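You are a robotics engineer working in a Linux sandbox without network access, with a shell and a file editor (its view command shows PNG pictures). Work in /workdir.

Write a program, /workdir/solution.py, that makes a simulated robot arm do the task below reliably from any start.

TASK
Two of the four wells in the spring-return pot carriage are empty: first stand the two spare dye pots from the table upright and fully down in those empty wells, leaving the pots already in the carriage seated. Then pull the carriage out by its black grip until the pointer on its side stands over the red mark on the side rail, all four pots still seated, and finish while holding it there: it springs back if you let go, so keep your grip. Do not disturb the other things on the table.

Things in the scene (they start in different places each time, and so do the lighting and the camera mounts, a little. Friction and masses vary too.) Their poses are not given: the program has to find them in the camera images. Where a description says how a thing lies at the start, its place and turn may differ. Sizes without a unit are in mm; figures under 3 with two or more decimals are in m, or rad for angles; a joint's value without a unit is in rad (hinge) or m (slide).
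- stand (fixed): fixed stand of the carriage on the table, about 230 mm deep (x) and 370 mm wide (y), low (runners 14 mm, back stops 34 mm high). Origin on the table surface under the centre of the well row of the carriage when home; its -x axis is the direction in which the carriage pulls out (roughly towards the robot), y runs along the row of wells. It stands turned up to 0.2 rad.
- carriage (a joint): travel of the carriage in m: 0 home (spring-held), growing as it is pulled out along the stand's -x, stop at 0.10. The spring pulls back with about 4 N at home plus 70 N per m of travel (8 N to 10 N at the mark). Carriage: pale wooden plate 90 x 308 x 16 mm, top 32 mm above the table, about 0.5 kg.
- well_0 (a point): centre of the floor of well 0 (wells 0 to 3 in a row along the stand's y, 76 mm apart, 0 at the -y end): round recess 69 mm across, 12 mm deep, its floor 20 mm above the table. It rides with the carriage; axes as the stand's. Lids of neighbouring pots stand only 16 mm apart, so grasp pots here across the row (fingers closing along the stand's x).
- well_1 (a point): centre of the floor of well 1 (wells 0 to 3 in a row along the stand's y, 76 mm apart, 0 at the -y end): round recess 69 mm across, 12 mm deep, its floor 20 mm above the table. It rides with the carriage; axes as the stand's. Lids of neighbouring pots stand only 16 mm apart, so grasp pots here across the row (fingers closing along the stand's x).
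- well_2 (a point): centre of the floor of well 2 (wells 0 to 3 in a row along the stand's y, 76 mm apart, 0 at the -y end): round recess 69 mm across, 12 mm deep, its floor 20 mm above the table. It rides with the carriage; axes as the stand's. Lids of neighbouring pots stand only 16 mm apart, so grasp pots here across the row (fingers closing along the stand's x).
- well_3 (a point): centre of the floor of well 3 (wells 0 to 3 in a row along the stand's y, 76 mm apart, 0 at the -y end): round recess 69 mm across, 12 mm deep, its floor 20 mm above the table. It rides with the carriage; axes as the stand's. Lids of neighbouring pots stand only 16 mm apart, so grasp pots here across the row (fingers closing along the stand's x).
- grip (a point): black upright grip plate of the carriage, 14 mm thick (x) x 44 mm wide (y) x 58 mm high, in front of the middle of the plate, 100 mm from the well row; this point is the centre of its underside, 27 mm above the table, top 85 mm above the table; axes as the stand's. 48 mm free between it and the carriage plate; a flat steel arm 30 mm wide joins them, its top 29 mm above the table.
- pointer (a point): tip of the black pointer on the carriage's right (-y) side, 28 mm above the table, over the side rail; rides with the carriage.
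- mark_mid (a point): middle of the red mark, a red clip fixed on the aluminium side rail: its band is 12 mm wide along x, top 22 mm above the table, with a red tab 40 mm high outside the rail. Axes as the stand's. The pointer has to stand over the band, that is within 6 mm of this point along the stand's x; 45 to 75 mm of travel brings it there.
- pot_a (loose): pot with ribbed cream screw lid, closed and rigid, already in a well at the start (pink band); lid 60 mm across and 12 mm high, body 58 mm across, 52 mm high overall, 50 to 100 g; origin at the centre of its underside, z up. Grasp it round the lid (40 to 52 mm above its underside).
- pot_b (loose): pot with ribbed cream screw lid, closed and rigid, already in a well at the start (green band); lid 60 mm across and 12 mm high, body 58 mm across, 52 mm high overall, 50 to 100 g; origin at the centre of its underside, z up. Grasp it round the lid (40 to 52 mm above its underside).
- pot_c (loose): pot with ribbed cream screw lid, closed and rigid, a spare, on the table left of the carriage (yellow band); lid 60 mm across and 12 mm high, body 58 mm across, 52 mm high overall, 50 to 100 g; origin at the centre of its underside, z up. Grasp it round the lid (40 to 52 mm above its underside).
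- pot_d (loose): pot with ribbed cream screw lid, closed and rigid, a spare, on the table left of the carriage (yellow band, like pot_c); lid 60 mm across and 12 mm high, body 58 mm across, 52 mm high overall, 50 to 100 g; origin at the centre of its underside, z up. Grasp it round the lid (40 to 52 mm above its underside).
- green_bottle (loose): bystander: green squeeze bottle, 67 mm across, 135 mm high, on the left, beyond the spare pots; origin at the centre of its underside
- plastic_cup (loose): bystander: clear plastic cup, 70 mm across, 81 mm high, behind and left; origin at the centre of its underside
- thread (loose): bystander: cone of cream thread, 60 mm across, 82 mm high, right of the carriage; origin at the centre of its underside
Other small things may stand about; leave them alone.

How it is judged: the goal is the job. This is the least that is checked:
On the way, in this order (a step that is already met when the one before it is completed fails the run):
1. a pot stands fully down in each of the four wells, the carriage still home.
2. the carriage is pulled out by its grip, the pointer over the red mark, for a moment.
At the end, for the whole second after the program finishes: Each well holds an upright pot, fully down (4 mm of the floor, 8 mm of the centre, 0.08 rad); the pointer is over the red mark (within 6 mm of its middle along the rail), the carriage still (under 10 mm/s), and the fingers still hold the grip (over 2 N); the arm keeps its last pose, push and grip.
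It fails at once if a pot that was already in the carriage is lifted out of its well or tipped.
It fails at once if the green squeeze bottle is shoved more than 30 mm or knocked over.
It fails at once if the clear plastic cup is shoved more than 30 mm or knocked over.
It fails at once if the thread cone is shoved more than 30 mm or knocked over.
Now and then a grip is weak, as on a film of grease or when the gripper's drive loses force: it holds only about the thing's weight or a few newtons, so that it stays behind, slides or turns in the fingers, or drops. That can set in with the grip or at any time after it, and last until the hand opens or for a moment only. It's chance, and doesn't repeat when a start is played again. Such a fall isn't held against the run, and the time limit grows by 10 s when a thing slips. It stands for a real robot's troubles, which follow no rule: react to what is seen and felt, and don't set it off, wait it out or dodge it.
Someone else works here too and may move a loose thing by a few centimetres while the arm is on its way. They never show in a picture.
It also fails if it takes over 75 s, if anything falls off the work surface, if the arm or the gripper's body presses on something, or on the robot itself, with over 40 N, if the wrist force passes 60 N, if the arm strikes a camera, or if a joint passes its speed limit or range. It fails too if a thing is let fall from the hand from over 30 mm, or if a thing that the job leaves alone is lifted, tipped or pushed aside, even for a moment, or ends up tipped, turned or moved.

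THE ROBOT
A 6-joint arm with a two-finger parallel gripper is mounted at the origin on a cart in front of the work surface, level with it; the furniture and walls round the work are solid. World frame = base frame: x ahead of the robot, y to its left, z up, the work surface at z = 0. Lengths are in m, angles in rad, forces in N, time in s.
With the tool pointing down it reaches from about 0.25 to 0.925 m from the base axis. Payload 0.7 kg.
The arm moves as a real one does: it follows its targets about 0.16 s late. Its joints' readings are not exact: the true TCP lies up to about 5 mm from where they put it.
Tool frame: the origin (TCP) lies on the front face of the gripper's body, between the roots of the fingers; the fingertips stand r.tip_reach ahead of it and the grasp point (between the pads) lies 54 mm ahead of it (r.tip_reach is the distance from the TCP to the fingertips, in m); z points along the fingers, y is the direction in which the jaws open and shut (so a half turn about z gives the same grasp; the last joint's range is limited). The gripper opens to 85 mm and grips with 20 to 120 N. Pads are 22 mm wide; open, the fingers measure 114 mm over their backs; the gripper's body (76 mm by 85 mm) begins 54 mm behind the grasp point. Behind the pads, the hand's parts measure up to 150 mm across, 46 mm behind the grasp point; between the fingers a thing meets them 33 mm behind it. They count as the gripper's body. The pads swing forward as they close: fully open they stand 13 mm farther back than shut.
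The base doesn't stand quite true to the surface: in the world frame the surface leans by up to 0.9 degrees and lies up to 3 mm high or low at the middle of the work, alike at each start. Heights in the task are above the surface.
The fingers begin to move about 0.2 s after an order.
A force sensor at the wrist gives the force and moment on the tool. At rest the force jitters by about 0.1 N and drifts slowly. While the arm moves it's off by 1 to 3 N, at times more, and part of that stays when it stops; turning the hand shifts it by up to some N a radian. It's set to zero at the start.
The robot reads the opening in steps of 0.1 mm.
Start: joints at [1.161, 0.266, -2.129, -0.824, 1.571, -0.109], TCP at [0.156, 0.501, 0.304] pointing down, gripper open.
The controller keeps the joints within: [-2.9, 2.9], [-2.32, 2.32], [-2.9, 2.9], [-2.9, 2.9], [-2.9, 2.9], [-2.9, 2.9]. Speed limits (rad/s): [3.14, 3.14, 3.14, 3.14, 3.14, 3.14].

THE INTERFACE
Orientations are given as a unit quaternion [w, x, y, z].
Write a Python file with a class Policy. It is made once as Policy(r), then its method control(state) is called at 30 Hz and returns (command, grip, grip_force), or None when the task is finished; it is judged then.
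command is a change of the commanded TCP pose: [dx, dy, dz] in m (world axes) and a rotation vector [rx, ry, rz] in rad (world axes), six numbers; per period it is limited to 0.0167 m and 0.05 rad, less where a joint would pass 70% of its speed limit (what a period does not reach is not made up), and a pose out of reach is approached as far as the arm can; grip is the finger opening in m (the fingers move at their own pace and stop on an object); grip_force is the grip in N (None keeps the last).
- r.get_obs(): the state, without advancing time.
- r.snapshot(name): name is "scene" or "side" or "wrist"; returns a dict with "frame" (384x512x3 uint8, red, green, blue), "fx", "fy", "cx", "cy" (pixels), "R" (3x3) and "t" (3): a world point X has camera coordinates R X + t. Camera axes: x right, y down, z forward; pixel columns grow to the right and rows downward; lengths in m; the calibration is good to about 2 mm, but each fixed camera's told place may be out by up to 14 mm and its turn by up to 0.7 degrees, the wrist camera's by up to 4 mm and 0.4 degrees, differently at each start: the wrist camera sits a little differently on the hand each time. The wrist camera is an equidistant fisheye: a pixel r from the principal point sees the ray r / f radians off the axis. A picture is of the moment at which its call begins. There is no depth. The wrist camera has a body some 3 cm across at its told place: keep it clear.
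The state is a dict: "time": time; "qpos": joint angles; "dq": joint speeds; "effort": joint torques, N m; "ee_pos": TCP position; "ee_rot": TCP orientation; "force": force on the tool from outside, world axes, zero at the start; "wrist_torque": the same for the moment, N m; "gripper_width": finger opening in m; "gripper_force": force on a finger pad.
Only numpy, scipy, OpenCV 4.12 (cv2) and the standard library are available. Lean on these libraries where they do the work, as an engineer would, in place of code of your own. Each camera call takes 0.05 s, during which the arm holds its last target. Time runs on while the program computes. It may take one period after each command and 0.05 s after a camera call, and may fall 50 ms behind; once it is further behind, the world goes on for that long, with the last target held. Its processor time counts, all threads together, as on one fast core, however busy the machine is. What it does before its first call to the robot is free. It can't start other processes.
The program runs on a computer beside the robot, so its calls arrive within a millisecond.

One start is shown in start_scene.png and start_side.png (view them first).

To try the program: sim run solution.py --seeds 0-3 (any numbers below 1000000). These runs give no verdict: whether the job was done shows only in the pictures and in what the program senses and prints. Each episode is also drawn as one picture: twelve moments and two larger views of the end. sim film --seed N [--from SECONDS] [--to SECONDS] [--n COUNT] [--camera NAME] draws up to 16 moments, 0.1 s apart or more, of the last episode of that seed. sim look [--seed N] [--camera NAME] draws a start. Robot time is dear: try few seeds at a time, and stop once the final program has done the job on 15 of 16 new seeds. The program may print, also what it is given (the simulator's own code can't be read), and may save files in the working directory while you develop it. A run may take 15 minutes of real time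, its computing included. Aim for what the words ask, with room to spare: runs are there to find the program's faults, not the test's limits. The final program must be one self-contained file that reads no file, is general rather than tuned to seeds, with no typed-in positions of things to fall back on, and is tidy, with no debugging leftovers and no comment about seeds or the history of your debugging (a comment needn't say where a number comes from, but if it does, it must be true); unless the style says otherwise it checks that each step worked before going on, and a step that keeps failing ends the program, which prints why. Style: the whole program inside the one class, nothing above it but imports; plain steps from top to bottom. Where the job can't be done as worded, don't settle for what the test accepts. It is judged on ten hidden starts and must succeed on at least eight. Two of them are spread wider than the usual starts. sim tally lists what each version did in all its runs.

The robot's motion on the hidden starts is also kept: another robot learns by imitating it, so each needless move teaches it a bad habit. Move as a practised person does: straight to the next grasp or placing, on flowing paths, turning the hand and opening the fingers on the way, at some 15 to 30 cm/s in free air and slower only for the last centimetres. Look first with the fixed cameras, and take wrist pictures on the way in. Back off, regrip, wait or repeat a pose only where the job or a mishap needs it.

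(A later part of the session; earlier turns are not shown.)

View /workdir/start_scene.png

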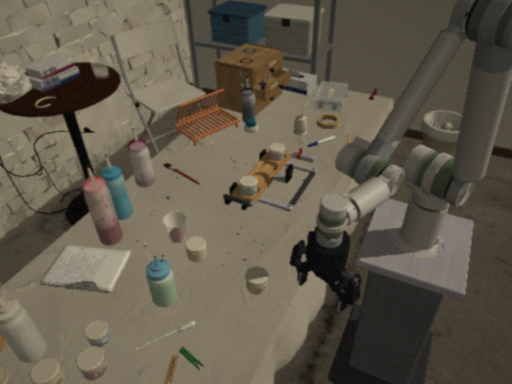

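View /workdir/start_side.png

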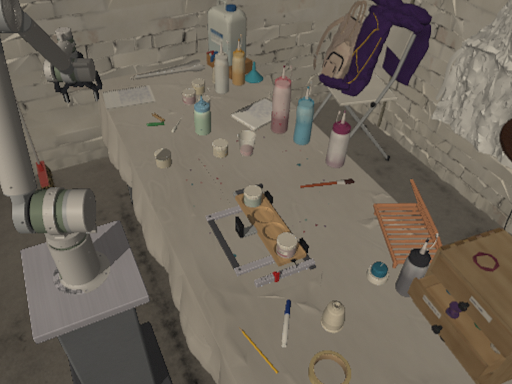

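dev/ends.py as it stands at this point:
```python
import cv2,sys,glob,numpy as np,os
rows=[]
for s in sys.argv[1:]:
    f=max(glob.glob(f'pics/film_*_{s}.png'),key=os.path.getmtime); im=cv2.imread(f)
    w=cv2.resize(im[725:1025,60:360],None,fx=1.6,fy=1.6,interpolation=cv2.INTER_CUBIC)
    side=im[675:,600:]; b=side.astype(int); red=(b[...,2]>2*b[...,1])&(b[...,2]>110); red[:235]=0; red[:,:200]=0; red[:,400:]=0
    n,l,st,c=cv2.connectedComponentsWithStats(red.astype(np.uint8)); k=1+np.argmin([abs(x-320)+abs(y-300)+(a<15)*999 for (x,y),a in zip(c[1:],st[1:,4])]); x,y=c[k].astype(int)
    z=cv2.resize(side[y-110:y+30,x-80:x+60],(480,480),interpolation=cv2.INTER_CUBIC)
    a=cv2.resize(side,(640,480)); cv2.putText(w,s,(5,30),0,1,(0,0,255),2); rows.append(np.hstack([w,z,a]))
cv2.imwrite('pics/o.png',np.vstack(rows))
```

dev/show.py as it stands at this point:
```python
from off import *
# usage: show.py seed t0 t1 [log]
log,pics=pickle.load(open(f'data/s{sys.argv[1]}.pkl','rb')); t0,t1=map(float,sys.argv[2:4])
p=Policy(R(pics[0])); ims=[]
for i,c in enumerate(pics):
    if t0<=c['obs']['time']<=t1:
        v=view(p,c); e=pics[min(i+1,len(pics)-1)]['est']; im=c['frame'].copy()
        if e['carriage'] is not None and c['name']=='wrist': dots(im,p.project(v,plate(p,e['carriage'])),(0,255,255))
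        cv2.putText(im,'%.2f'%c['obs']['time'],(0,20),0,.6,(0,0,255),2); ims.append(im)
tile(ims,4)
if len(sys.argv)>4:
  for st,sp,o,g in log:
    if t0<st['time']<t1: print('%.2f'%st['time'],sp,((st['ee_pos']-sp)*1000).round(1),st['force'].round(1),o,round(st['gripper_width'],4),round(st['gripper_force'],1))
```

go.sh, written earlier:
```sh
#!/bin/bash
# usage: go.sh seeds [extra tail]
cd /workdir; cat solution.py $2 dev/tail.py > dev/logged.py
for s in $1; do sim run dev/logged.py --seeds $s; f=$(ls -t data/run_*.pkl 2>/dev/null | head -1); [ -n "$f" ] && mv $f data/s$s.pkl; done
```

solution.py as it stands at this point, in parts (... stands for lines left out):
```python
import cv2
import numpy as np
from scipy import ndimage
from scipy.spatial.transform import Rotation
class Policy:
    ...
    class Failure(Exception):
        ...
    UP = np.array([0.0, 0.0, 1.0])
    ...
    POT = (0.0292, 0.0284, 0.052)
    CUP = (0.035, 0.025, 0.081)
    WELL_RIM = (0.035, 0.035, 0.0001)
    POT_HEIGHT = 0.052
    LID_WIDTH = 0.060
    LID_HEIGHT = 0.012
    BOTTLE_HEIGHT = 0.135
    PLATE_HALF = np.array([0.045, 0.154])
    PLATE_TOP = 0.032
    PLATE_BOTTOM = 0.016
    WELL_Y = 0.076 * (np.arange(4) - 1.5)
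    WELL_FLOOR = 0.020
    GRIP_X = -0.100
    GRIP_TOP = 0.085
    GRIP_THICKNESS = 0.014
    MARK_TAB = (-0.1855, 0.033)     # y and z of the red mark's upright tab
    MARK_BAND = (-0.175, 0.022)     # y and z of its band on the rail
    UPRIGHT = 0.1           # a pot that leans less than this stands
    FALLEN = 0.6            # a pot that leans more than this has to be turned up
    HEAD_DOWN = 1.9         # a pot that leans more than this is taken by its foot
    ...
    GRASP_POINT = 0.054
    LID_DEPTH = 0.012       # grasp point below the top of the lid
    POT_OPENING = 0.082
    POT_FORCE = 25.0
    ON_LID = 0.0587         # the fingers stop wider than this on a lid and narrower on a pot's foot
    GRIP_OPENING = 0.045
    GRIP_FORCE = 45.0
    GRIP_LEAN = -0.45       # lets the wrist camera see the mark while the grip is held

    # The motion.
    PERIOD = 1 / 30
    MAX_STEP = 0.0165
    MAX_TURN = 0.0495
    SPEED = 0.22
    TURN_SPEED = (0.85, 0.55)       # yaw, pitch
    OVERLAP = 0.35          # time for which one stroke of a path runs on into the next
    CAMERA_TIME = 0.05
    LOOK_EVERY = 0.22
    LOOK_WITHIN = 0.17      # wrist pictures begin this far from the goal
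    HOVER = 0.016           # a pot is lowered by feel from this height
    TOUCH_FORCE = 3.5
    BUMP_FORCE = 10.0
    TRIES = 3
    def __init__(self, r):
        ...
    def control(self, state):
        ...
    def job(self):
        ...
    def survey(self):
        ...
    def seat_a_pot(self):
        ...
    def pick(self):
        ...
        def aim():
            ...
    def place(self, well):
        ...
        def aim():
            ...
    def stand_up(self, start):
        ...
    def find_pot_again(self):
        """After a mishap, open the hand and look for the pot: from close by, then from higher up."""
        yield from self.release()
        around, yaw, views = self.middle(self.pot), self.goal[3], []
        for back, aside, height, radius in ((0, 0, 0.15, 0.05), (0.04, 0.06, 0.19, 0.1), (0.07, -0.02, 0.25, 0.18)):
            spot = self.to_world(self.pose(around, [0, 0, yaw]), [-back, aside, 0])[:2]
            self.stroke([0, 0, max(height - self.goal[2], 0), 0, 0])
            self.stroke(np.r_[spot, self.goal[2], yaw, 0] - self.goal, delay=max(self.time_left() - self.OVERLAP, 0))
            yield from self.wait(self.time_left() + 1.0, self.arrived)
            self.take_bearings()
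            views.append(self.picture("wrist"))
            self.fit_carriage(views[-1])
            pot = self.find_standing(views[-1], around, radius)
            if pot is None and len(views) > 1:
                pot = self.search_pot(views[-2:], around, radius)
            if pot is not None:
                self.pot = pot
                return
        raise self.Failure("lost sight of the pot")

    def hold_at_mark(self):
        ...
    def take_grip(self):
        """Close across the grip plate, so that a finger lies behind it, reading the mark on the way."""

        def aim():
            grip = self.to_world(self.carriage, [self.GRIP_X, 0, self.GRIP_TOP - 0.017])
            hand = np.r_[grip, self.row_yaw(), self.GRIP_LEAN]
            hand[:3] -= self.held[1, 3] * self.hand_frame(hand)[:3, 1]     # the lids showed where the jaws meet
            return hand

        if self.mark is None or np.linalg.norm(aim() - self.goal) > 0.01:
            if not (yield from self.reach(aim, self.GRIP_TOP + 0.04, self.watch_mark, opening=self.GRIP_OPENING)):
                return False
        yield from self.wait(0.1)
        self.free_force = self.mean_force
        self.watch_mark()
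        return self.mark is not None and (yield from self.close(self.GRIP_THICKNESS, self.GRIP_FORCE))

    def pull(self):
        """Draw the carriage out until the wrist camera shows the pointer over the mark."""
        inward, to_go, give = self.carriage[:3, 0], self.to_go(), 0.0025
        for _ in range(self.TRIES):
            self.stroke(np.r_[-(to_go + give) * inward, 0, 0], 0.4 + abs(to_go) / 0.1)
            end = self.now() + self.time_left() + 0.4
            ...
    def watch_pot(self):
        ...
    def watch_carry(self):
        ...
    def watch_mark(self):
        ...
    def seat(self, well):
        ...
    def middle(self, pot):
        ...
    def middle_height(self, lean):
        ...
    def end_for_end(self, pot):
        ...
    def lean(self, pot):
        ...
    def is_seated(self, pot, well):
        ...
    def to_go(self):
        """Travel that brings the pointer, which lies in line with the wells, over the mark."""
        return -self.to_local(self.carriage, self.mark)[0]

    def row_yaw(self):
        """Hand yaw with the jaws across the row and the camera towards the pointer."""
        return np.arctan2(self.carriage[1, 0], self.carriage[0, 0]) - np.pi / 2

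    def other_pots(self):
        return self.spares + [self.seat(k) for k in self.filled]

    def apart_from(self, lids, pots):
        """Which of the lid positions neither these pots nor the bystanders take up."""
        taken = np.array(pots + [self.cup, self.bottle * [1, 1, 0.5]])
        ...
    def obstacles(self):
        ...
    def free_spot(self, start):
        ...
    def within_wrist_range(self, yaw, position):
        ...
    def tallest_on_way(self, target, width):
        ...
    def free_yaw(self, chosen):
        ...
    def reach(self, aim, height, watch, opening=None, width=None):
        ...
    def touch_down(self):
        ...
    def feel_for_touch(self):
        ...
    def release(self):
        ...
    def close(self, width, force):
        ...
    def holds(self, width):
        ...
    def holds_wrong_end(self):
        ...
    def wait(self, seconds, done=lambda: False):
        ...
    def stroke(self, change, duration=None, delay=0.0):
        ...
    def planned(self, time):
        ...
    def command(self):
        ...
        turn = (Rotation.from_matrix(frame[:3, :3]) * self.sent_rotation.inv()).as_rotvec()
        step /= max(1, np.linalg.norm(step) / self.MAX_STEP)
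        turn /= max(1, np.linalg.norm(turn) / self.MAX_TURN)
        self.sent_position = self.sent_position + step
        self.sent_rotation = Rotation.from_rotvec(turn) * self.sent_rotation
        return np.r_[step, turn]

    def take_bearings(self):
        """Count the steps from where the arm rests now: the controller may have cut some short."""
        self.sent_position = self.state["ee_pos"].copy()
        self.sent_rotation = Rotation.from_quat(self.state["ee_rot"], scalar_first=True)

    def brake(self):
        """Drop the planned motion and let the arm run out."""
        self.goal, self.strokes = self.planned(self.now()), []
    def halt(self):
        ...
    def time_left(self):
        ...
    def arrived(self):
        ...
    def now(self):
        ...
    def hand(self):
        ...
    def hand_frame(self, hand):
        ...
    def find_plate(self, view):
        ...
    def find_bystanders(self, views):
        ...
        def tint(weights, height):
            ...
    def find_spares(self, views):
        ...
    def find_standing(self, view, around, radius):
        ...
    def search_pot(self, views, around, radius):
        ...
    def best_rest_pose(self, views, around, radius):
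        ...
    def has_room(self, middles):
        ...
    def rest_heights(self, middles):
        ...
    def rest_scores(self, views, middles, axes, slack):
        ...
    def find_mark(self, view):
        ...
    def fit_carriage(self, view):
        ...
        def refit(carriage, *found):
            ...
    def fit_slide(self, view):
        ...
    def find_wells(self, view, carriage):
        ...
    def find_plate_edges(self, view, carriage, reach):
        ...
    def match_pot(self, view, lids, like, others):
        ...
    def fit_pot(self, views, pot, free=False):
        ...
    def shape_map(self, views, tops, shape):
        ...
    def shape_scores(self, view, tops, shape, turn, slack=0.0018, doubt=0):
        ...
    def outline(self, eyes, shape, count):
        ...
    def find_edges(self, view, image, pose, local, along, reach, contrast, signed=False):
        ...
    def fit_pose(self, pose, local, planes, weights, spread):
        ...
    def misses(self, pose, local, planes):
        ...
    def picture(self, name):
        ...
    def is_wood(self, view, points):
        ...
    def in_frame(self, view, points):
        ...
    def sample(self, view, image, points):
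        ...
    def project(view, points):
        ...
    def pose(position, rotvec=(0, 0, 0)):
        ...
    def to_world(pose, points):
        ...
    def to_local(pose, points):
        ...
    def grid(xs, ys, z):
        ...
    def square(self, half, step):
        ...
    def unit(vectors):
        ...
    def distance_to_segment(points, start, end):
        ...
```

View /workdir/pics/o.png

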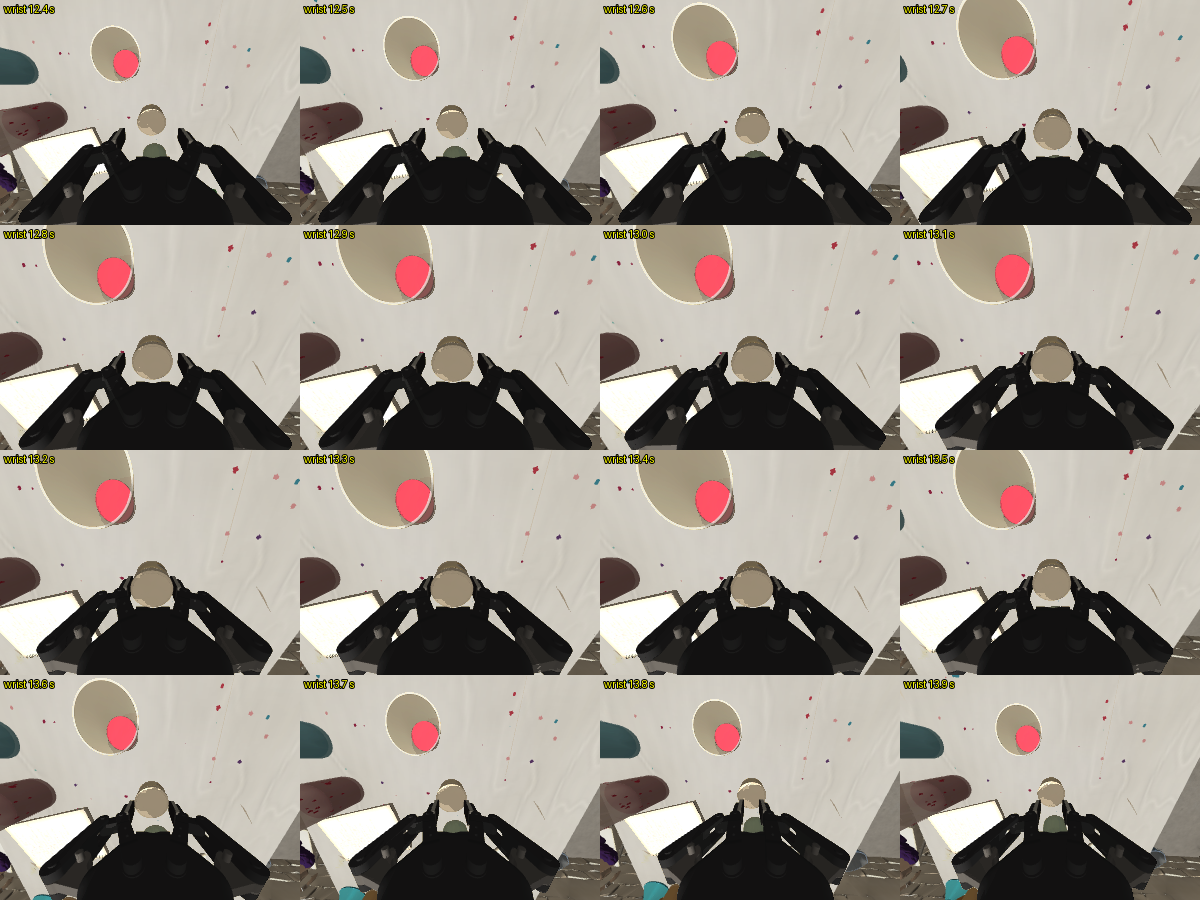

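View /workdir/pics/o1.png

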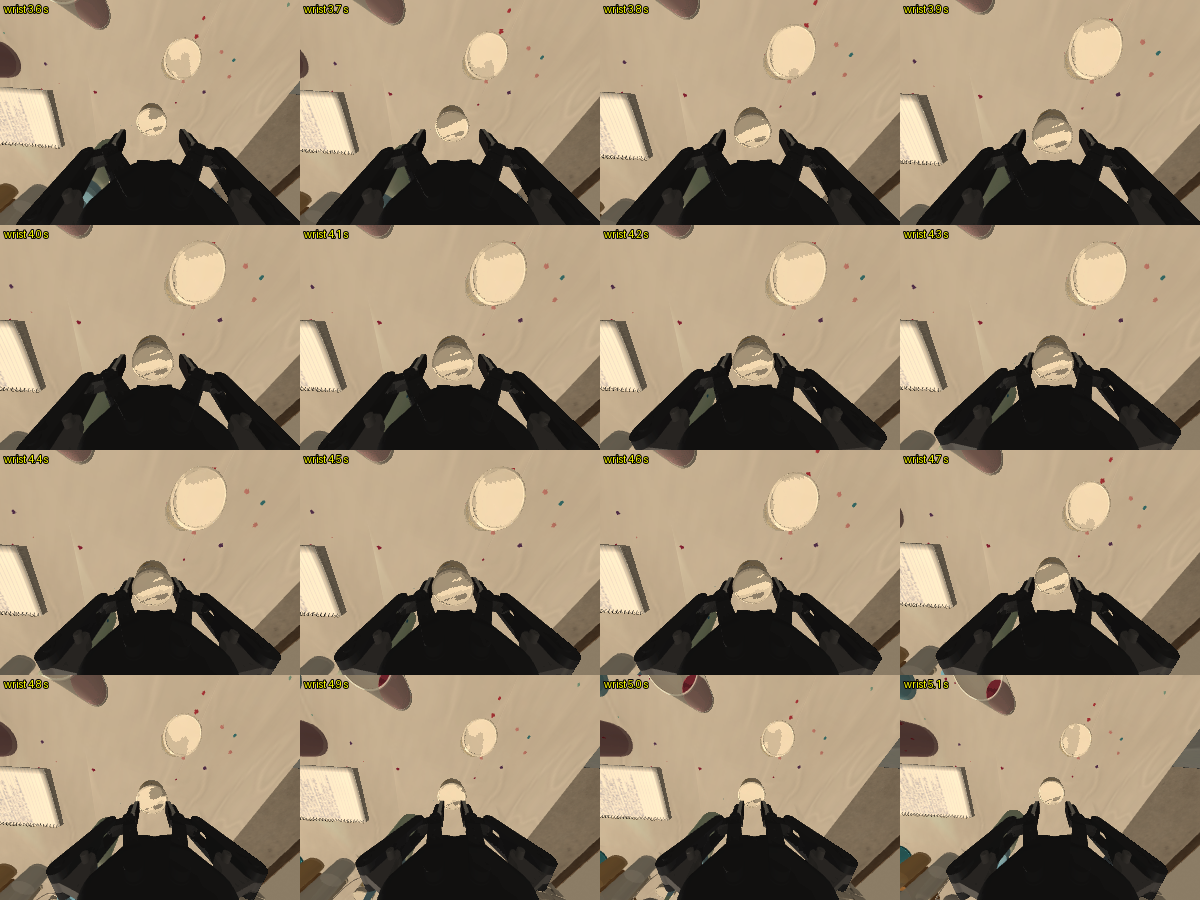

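```bash
cd /workdir && sim run solution.py --seeds 124-127 | grep -v drawn; python3 dev/ends.py 124 125 126 127
```

View /workdir/pics/o.png

```text
seed 124: ran (21.45 s, 0.65 s of it while the program computed)
  peaks (forces smoothed over 0.04 s; joint_speed as a share of its limit): {'wrist_N': 17.96, 'joint_speed': 0.32}
seed 125: ran (21.17 s, 0.69 s of it while the program computed)
  peaks (forces smoothed over 0.04 s; joint_speed as a share of its limit): {'wrist_N': 15.68, 'joint_speed': 0.35}; upsets: ['pot_c was moved 32 mm at 2.2 s']
seed 126: ran (19.14 s, 0.59 s of it while the program computed)
  peaks (forces smoothed over 0.04 s; joint_speed as a share of its limit): {'wrist_N': 20.43, 'joint_speed': 0.3}; upsets: ['pot_c was moved 18 mm at 2.3 s']
seed 127: ran (22.32 s, 0.7 s of it while the program computed)
  peaks (forces smoothed over 0.04 s; joint_speed as a share of its limit): {'wrist_N': 23.58, 'joint_speed': 0.49}
4 run
```

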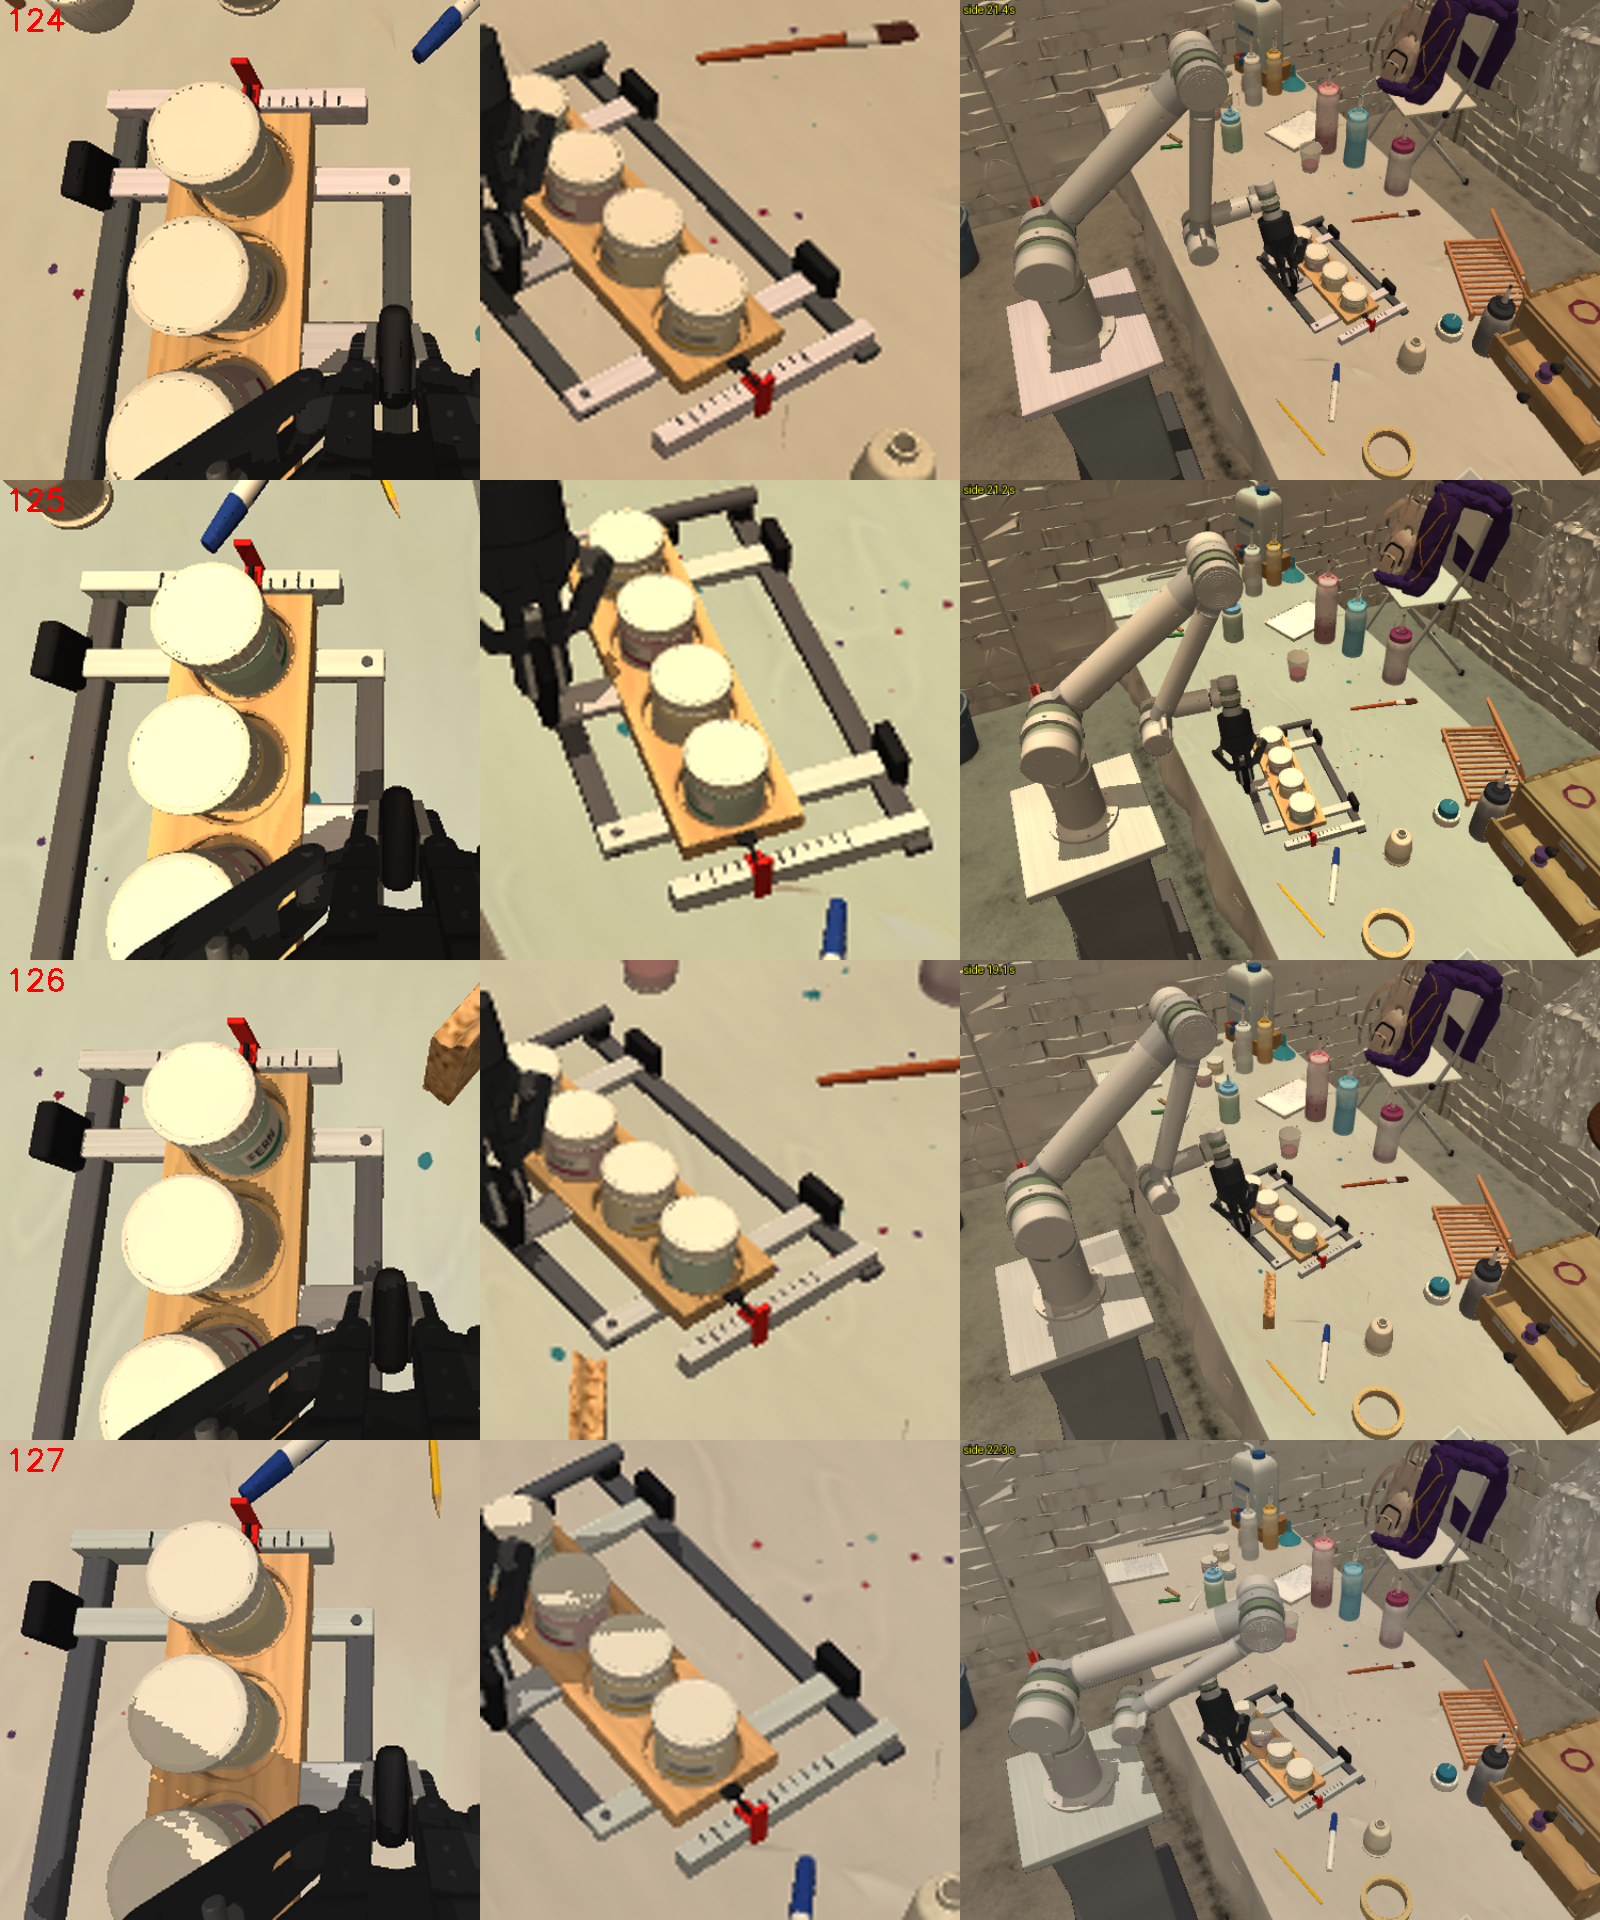

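```bash
cd /workdir && cat > dev/kin.py <<'EOF'
import pickle,numpy as np
from scipy.spatial.transform import Rotation as Ro
from scipy.optimize import least_squares
np.set_printoptions(precision=3,suppress=True,linewidth=200)
Q=[];P=[];RR=[]
for n in ('7','24','drop6b','114','37'):
    for st,*_ in pickle.load(open(f'data/s{n}.pkl','rb'))[0][::8]: Q.append(st['qpos']);P.append(st['ee_pos']);RR.append(st['ee_rot'])
Q=np.array(Q);P=np.array(P);RR=Ro.from_quat(RR,scalar_first=True)
import itertools
ax=np.eye(3); best=None
for s in itertools.product((1,-1),repeat=5):
  for a5,a6 in ((0,1),(2,1),(0,2),(2,0)):
    A=[ax[2],s[0]*ax[1],s[1]*ax[1],s[2]*ax[1],s[3]*ax[a5],s[4]*ax[a6]]
    R=Ro.identity(len(Q[::10]))
    for k in range(6): R=R*Ro.from_rotvec(Q[::10,k,None]*A[k])
    D=R.inv()*RR[::10]; e=(D*D.mean().inv()).magnitude().mean()
    if best is None or e<best[0]: best=(e,A,D.mean())
e,A,T=best; print(e,np.array(A))
def frames(Q):
    R=Ro.identity(len(Q)); out=[]
    for k in range(6): R=R*Ro.from_rotvec(Q[:,k,None]*A[k]); out.append(R)
    return out
M=np.concatenate([r.as_matrix() for r in frames(Q)],axis=2).reshape(-1,18); L=np.linalg.lstsq(M,P.ravel(),rcond=1e-6)[0]; print(L.reshape(6,3),abs(M@L-P.ravel()).max())
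def fk(q):
    F=frames(q[None]); return sum(F[k].apply(L[3*k:3*k+3])[0] for k in range(6)),(F[5]*T)[0]
def ik(g,yaw,pitch,q0):
    R=Ro.from_euler('ZYX',[yaw,pitch,np.pi]); t=g-.054*R.apply([0,0,1])
    r=least_squares(lambda q:np.r_[fk(q)[0]-t,.2*(fk(q)[1]*R.inv()).as_rotvec()],q0); return r.x,np.linalg.norm(r.fun)
if __name__=='__main__':
  for cx,cy,cyaw in [(.58,-.11,.08),(.52,-.12,.1),(.5,-.13,.2),(.5,0,.2),(.5,.12,.2),(.5,-.13,-.2),(.47,-.15,.2),(.47,0,.2),(.47,-.15,0),(.45,-.15,.2),(.45,-.05,.2)]:
    for pitch in (-.45,-.25,0):
        q=np.array([-.2,.85,-2.4,-1.8,1.14,1.27])
        for tr in (0,.04,.075):
            g=np.array([cx-(.1+tr)*np.cos(cyaw),cy-(.1+tr)*np.sin(cyaw),.066]); q,e=ik(g,cyaw-np.pi/2,pitch,q)
        print(cx,cy,cyaw,pitch,q,'%.4f'%e)
EOF
python3 dev/kin.py
```

```text
1.1147269952334717e-15 [[ 0.  0.  1.]
 [ 0.  1.  0.]
 [-0. -1. -0.]
 [ 0.  1.  0.]
 [ 0.  0.  1.]
 [-0. -1. -0.]]
[[-0.     0.014  0.255]
 [-0.     0.014  0.461]
 [-0.     0.014  0.344]
 [-0.     0.014  0.084]
 [-0.    -0.072  0.084]
 [ 0.    -0.072 -0.   ]] 1.1102230246251565e-15
0.58 -0.11 0.08 -0.45 [-0.239  0.917 -2.627 -2.124  1.145  1.219] 0.0000
0.58 -0.11 0.08 -0.25 [-0.326  0.818 -2.613 -1.96   1.341  1.153] 0.0000
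0.58 -0.11 0.08 0 [-0.432  0.712 -2.57  -1.711  1.571  1.059] 0.0000
0.52 -0.12 0.1 -0.45 [-0.322  1.122 -2.803 -2.549  1.163  1.109] 0.0000
0.52 -0.12 0.1 -0.25 [-0.418  0.961 -2.787 -2.302  1.354  1.039] 0.0000
0.52 -0.12 0.1 0 [-0.533  0.771 -2.729 -1.929  1.571  0.938] 0.0000
0.5 -0.13 0.2 -0.45 [-0.432  1.271 -2.845 -2.822  1.212  0.888] 0.0000
0.5 -0.13 0.2 -0.25 [-0.521  1.045 -2.824 -2.465  1.384  0.834] 0.0000
0.5 -0.13 0.2 0 [-0.621  0.78  -2.744 -1.953  1.571  0.75 ] 0.0000
0.5 0 0.2 -0.45 [-0.025  1.225 -2.918 -2.68   1.133  1.322] 0.0000
0.5 0 0.2 -0.25 [-0.139  1.099 -2.914 -2.527  1.335  1.222] 0.0000
0.5 0 0.2 0 [-0.279  0.902 -2.872 -2.204  1.571  1.091] 0.0000
0.5 0.12 0.2 -0.45 [ 0.336  0.859 -2.786 -2.009  1.125  1.722] 0.0000
0.5 0.12 0.2 -0.25 [ 0.229  0.869 -2.818 -2.109  1.321  1.601] 0.0000
0.5 0.12 0.2 0 [ 0.085  0.862 -2.839 -2.131  1.571  1.455] 0.0000
0.5 -0.13 -0.2 -0.45 [-0.198  0.951 -2.816 -2.195  1.121  1.573] 0.0000
0.5 -0.13 -0.2 -0.25 [-0.307  0.918 -2.832 -2.206  1.322  1.46 ] 0.0000
0.5 -0.13 -0.2 0 [-0.45   0.852 -2.83  -2.111  1.571  1.321] 0.0000
0.47 -0.15 0.2 -0.45 [-0.536  1.452 -2.912 -3.107  1.243  0.782] 0.0000
0.47 -0.15 0.2 -0.25 [-0.623  1.174 -2.894 -2.682  1.402  0.732] 0.0000
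0.47 -0.15 0.2 0 [-0.718  0.822 -2.798 -2.05   1.571  0.653] 0.0000
0.47 0 0.2 -0.45 [-0.028  1.74  -3.113 -3.392  1.133  1.319] 0.0000
0.47 0 0.2 -0.25 [-0.154  1.592 -3.113 -3.222  1.337  1.207] 0.0000
0.47 0 0.2 0 [-0.307  1.145 -3.01  -2.584  1.571  1.063] 0.0000
0.47 -0.15 0 -0.45 [-0.405  1.399 -2.953 -2.97   1.159  1.127] 0.0000
0.47 -0.15 0 -0.25 [-0.515  1.193 -2.939 -2.687  1.354  1.042] 0.0000
0.47 -0.15 0 0 [-0.644  0.899 -2.87  -2.198  1.571  0.927] 0.0000
0.45 -0.15 0.2 -0.45 [-0.573  1.661 -2.984 -3.399  1.254  0.745] 0.0000
0.45 -0.15 0.2 -0.25 [-0.662  1.343 -2.97  -2.934  1.409  0.693] 0.0000
0.45 -0.15 0.2 0 [-0.758  0.884 -2.858 -2.171  1.571  0.613] 0.0000
0.45 -0.05 0.2 -0.45 [-0.214  2.011 -3.142 -3.77   1.146  1.118] 0.0156
0.45 -0.05 0.2 -0.25 [-0.336  1.705 -3.142 -3.374  1.347  1.027] 0.0138
0.45 -0.05 0.2 0 [-0.493  1.357 -3.093 -2.879  1.571  0.878] 0.0000
```

```bash
cd /workdir && cat > dev/t24.py <<'EOF'
from kin import *
# closed form for the three parallel joints
def solve(g,yaw,pitch):
    d=Ro.from_euler('ZYX',np.c_[yaw,pitch+0*yaw,np.pi+0*yaw]).apply([0,0,1]); p5=g-.198*d
    q1=np.arctan2(p5[:,1],p5[:,0])-np.arcsin(.0566/np.hypot(p5[:,0],p5[:,1]))
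    e=np.c_[np.cos(q1),np.sin(q1),0*q1]; tilt=np.arctan2((d*e).sum(1),-d[:,2])   # tool tips outward
    r=(p5*e).sum(1)-.168*np.cos(tilt); z=p5[:,2]-.255-.168*np.sin(tilt); D=np.hypot(r,z)
    c=(D**2-.461**2-.344**2)/(2*.461*.344); q3=-np.arccos(np.clip(c,-1,1))
    q2=np.arctan2(r,z)-np.arctan2(.344*np.sin(-q3),.461+.344*np.cos(q3)); q4=np.pi/2-tilt-q2+q3
    return q2,q3,q4,np.hypot(p5[:,0],p5[:,1])
def end(cx,cy,cyaw,tr): return np.c_[cx-(.1+tr)*np.cos(cyaw),cy-(.1+tr)*np.sin(cyaw),.066+0*cx]
print(solve(end(*np.array([[.5],[-.13],[.2],[.075]])),np.array([.2-np.pi/2]),-.45))
rng=np.random.default_rng(0); n=20000
for name,k in (('usual',1),('x1.3',1.3),('x1.6',1.6)):
    cx=.57+k*rng.uniform(-.07,.07,n); cy=k*rng.uniform(-.14,.14,n); cyaw=k*rng.uniform(-.2,.2,n); tr=rng.uniform(.045,.075,n)+.002; g=end(cx,cy,cyaw,tr); yaw=cyaw-np.pi/2
    def bad(p): q2,q3,q4,_=solve(g,yaw,p); return (q3<-2.89)|(q4<-2.89)
    leans=np.arange(-.45,.31,.05); R=np.array([solve(g,yaw,l)[3] for l in leans])
    out=[bad(-.45).mean(),bad(0.).mean(),(bad(-.45)&~bad(0.)).mean()]
    for th in (.33,.34,.35):
        l=leans[np.minimum(R,th).argmax(0)]; out+=[bad(l).mean(),(bad(l)&~bad(0.)).mean(),(l>-.44).mean()]
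    print(name,np.array(out)*100)
EOF
cd dev && sed -i "s#open(f'data/#open(f'/workdir/data/#" kin.py && python3 t24.py | tail -4
```

```text
(array([1.275]), array([-2.848]), array([-2.829]), array([0.322]))
usual [0.09  0.025 0.09  0.    0.    0.48  0.    0.    1.73  0.    0.    4.05 ]
x1.3 [1.855 1.735 1.15  0.15  0.    3.255 0.15  0.    5.555 0.15  0.    8.04 ]
x1.6 [ 4.77   5.28   2.015  1.095  0.     5.835  1.095  0.     7.69   1.095  0.    10.01 ]
```

```bash
cd /workdir && cp solution.py dev/sol_v49.py && python3 - <<'EOF'
s=open('/workdir/solution.py').read()
def rep(a,b):
    global s
    assert s.count(a)==1,(s.count(a),a)
    s=s.replace(a,b)
rep('''    GRIP_LEAN = -0.45       # lets the wrist camera see the mark while the grip is held
''','''    GRIP_LEAN = -0.45       # lets the wrist camera see the mark while the grip is held
    WRIST = 0.198           # the wrist's pivot lies this far behind the grasp point
    WRIST_NEAREST = 0.335   # with the pivot much nearer the base axis, the elbow reaches its limit
''')
rep('''np.linalg.norm(aim() - self.goal) > 0.01:''','''np.linalg.norm((aim() - self.goal)[:3]) > 0.01:''')
rep('''        yield from self.wait(0.1)
        self.free_force = self.mean_force
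        self.watch_mark()
        return self.mark is not None and (yield from self.close(self.GRIP_THICKNESS, self.GRIP_FORCE))
''','''        yield from self.wait(0.1)
        self.watch_mark()
        if self.mark is None:
            return False
        turn = self.pulling_lean() - self.goal[4]
        if abs(turn) > 0.02:
            self.stroke([0, 0, 0, 0, turn])
            yield from self.wait(self.time_left())
        self.free_force = self.mean_force
        return (yield from self.close(self.GRIP_THICKNESS, self.GRIP_FORCE))
''')
rep('''    def other_pots(self):''','''    def pulling_lean(self):
        """The usual lean at the grip, unless the pull would then bring the wrist too near the base."""
        leans = np.arange(self.GRIP_LEAN, 0.31, 0.05)
        wrists = self.grid(np.array([self.GRIP_X - self.to_go()]), -self.WRIST * np.sin(leans), 0)[0]
        distances = np.linalg.norm(self.to_world(self.carriage, wrists)[:, :2], axis=1)
        return leans[np.minimum(distances, self.WRIST_NEAREST).argmax()]

    def other_pots(self):''')
open('/workdir/solution.py','w').write(s)
EOF
cat dev/d4.py > dev/d5.py; cat >> dev/d5.py <<'EOF'
    WRIST_NEAREST = 0.6
    def pulling_lean(s):
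        l = super().pulling_lean(); print('lean', l); return l
EOF
dev/go.sh 127 dev/d5.py; python3 dev/show.py 127 17 30; python3 - <<'EOF'
import pickle,numpy as np
np.set_printoptions(precision=3,suppress=True,linewidth=200)
log,pics=pickle.load(open('data/s127.pkl','rb'))
for st,sp,o,g in log[-150::6]: print('%.2f'%st['time'],st['qpos'],st['force'].round(1),((st['ee_pos']-sp)*1000).round(1),round(st['gripper_width'],4))
EOF
```

View /workdir/pics/o.png

```text
seed 127: ran (23.59 s, 0.57 s of it while the program computed)
  peaks (forces smoothed over 0.04 s; joint_speed as a share of its limit): {'wrist_N': 34.14, 'joint_speed': 0.49}
  printed:
    seat 0 8.38 [ 0.6425 -1.5396  2.1358]
    seat 0 8.69 [ 1.3704 -1.8563  1.7366]
    seat 0 8.69 [ 1.3704 -1.8563  1.7366]
    seat 1 16.02 [-0.1869 -1.764   2.0191]
    seat 1 16.34 [ 0.5878 -2.2738  1.8917]
    seat 1 16.34 [ 0.5878 -2.2738  1.8917]
    to go 17.89 0.0722
    lean 0.29999999999999977
    to go 19.73 0.0722
    to go 21.31 0.0032
    to go 22.19 -0.0003
seed 127 drawn, picture: /workdir/pics/film_57_127.png
1 run
16.93 [-0.379  0.594 -2.308 -1.36   1.517  1.033] [ 1.6 -1.5  0.4] [ 41.1 -19.6 -13.2] 0.0819
17.18 [-0.329  0.576 -2.468 -1.593  1.359  1.072] [ 1.2 -1.3  1.1] [ 36.8 -16.6   9.5] 0.0819
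17.43 [-0.273  0.706 -2.616 -1.933  1.211  1.106] [ 1.2 -0.7  0.8] [13.6 -6.2 32.8] 0.0672
17.68 [-0.26   0.887 -2.643 -2.147  1.175  1.115] [ 0.8 -0.9 -1.2] [ 4.  -2.6 16.3] 0.045
17.93 [-0.258  0.939 -2.643 -2.199  1.172  1.115] [ 0.8 -1.   0.3] [ 2.3 -1.6  4. ] 0.045
18.12 [-0.258  0.94  -2.643 -2.195  1.183  1.111] [ 1.  -0.5  0.1] [1.8 3.2 0.9] 0.045
18.32 [-0.283  0.901 -2.637 -2.122  1.25   1.091] [ 1.1 -0.5  0.2] [ 1.3  7.9 -1.8] 0.045
18.52 [-0.337  0.826 -2.62  -1.981  1.37   1.052] [ 1.2 -0.8  0.4] [ 1.1 10.  -1.5] 0.045
18.73 [-0.404  0.742 -2.587 -1.787  1.513  0.995] [ 0.4 -1.  -0.1] [ 1.1 10.3 -0.1] 0.045
18.93 [-0.467  0.674 -2.541 -1.58   1.646  0.931] [ 1. -1. -0.] [1.4 8.6 1.2] 0.045
19.12 [-0.513  0.633 -2.497 -1.41   1.744  0.876] [ 0.9 -1.4 -0. ] [1.9 5.5 1.6] 0.045
19.32 [-0.537  0.616 -2.471 -1.318  1.793  0.844] [ 1.1 -1.2 -0.4] [2.5 2.2 1.2] 0.045
19.52 [-0.543  0.612 -2.465 -1.298  1.803  0.837] [ 1.1 -0.8 -0.3] [2.8 0.5 1.7] 0.0366
19.73 [-0.547  0.609 -2.466 -1.29   1.799  0.837] [-17.   -0.9   6.4] [ 0.9 -0.7  1.6] 0.0136
19.93 [-0.548  0.609 -2.466 -1.29   1.801  0.835] [-10.5   2.4   2. ] [8.2 0.4 1.5] 0.0136
20.12 [-0.557  0.608 -2.479 -1.304  1.804  0.823] [ 6.1  5.6 -8.1] [19.6  2.1  1.7] 0.0134
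20.32 [-0.582  0.604 -2.518 -1.333  1.801  0.798] [ 7.3  6.8 -5. ] [24.1  2.9  1.8] 0.0134
20.52 [-0.614  0.6   -2.564 -1.368  1.795  0.765] [ 7.6  8.4 -4. ] [22.6  2.5  1.9] 0.0134
20.73 [-0.645  0.598 -2.604 -1.4    1.788  0.735] [ 8.1  9.7 -3.4] [15.7  1.3  1.9] 0.0134
20.93 [-0.662  0.597 -2.626 -1.418  1.784  0.718] [ 8.6  8.1 -3.7] [ 7.4 -0.2  1.9] 0.0134
21.12 [-0.665  0.597 -2.63  -1.422  1.783  0.715] [ 9.2  7.3 -6. ] [ 5.7 -0.6  2. ] 0.0134
21.38 [-0.665  0.597 -2.63  -1.422  1.783  0.715] [ 9.3  6.4 -8.4] [ 6.  -0.6  2.1] 0.0134
21.57 [-0.666  0.597 -2.632 -1.424  1.782  0.714] [  9.8   6.1 -10.8] [ 7.3 -0.4  2.4] 0.0134
21.77 [-0.67   0.597 -2.637 -1.428  1.781  0.711] [  9.4   6.1 -14.7] [ 6.1 -0.6  2.9] 0.0134
21.98 [-0.671  0.597 -2.638 -1.43   1.78   0.71 ] [  9.8   5.6 -20.4] [ 5.3 -0.7  3.8] 0.0134
```

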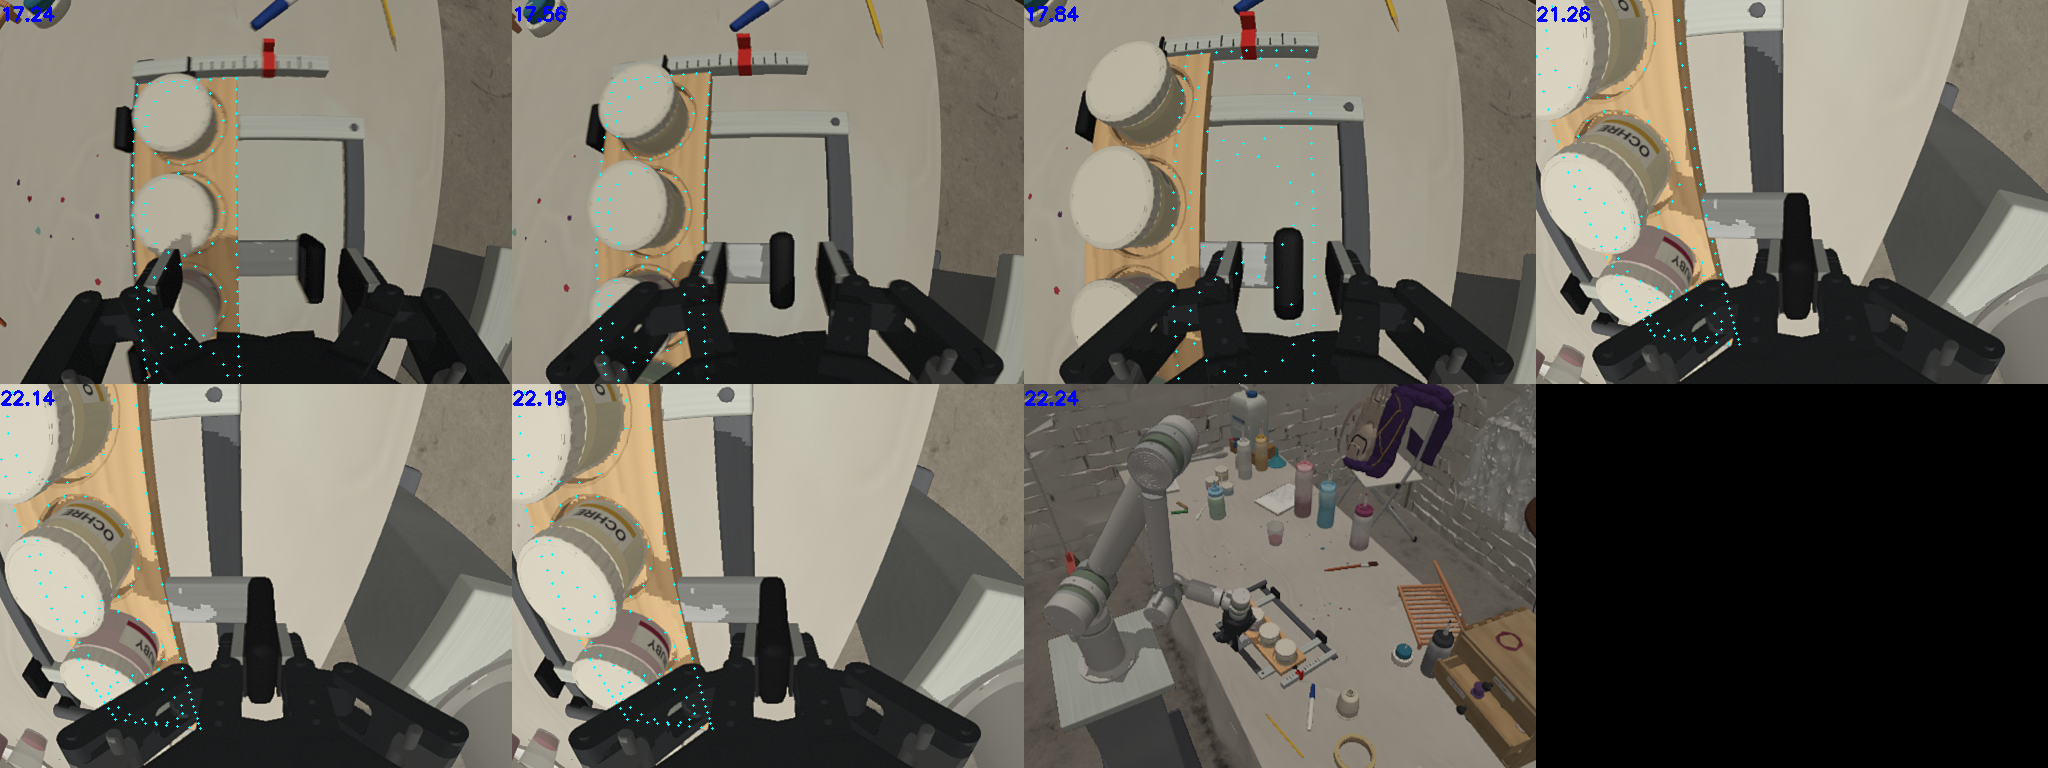

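```bash
cd /workdir && python3 - <<'EOF'
s=open('/workdir/solution.py').read()
def rep(a,b):
    global s
    assert s.count(a)==1,(s.count(a),a)
    s=s.replace(a,b)
rep('''            yield from self.wait(self.time_left())
        self.free_force''','''            yield from self.settle()
        self.free_force''')
rep('''            yield from self.wait(self.time_left() + 1.0, self.arrived)
            self.take_bearings()
''','''            yield from self.settle()
''')
rep('''    def take_bearings(self):
        """Count the steps from where the arm rests now: the controller may have cut some short."""
''','''    def settle(self):
        """Let the arm come to rest and count the steps from there: the controller may have cut some short."""
        yield from self.wait(self.time_left() + 1.0, self.arrived)
        self.take_bearings()

    def take_bearings(self):
''')
open('/workdir/solution.py','w').write(s)
EOF
python3 dev/ends.py 127; cp pics/o.png pics/o1.png; awk 'length>120{print NR": "length}' solution.py; sed -i 's/WRIST_NEAREST = 0.6/WRIST_NEAREST = 0.37/' dev/d5.py; dev/go.sh 127 dev/d5.py; python3 dev/ends.py 127; python3 -c "
import cv2,numpy as np
cv2.imwrite('pics/o.png',np.vstack([cv2.imread('pics/o1.png'),cv2.imread('pics/o.png')]))"
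```

View /workdir/pics/o.png

```text
seed 127: ran (22.76 s, 0.59 s of it while the program computed)
  peaks (forces smoothed over 0.04 s; joint_speed as a share of its limit): {'wrist_N': 15.01, 'joint_speed': 0.49}
  printed:
    seat 0 8.36 [-0.4316 -2.1044  2.2084]
    seat 0 8.68 [ 0.4265 -2.8485  3.0579]
    seat 0 8.68 [ 0.4265 -2.8485  3.0579]
    seat 1 16.07 [-0.1665 -1.7422  2.0055]
    seat 1 16.39 [ 0.609  -2.1755  1.823 ]
    seat 1 16.39 [ 0.609  -2.1755  1.823 ]
    to go 17.91 0.0724
    lean 0.09999999999999981
    to go 19.77 0.0724
    to go 21.36 -0.0
seed 127 drawn, picture: /workdir/pics/film_58_127.png
1 run
```

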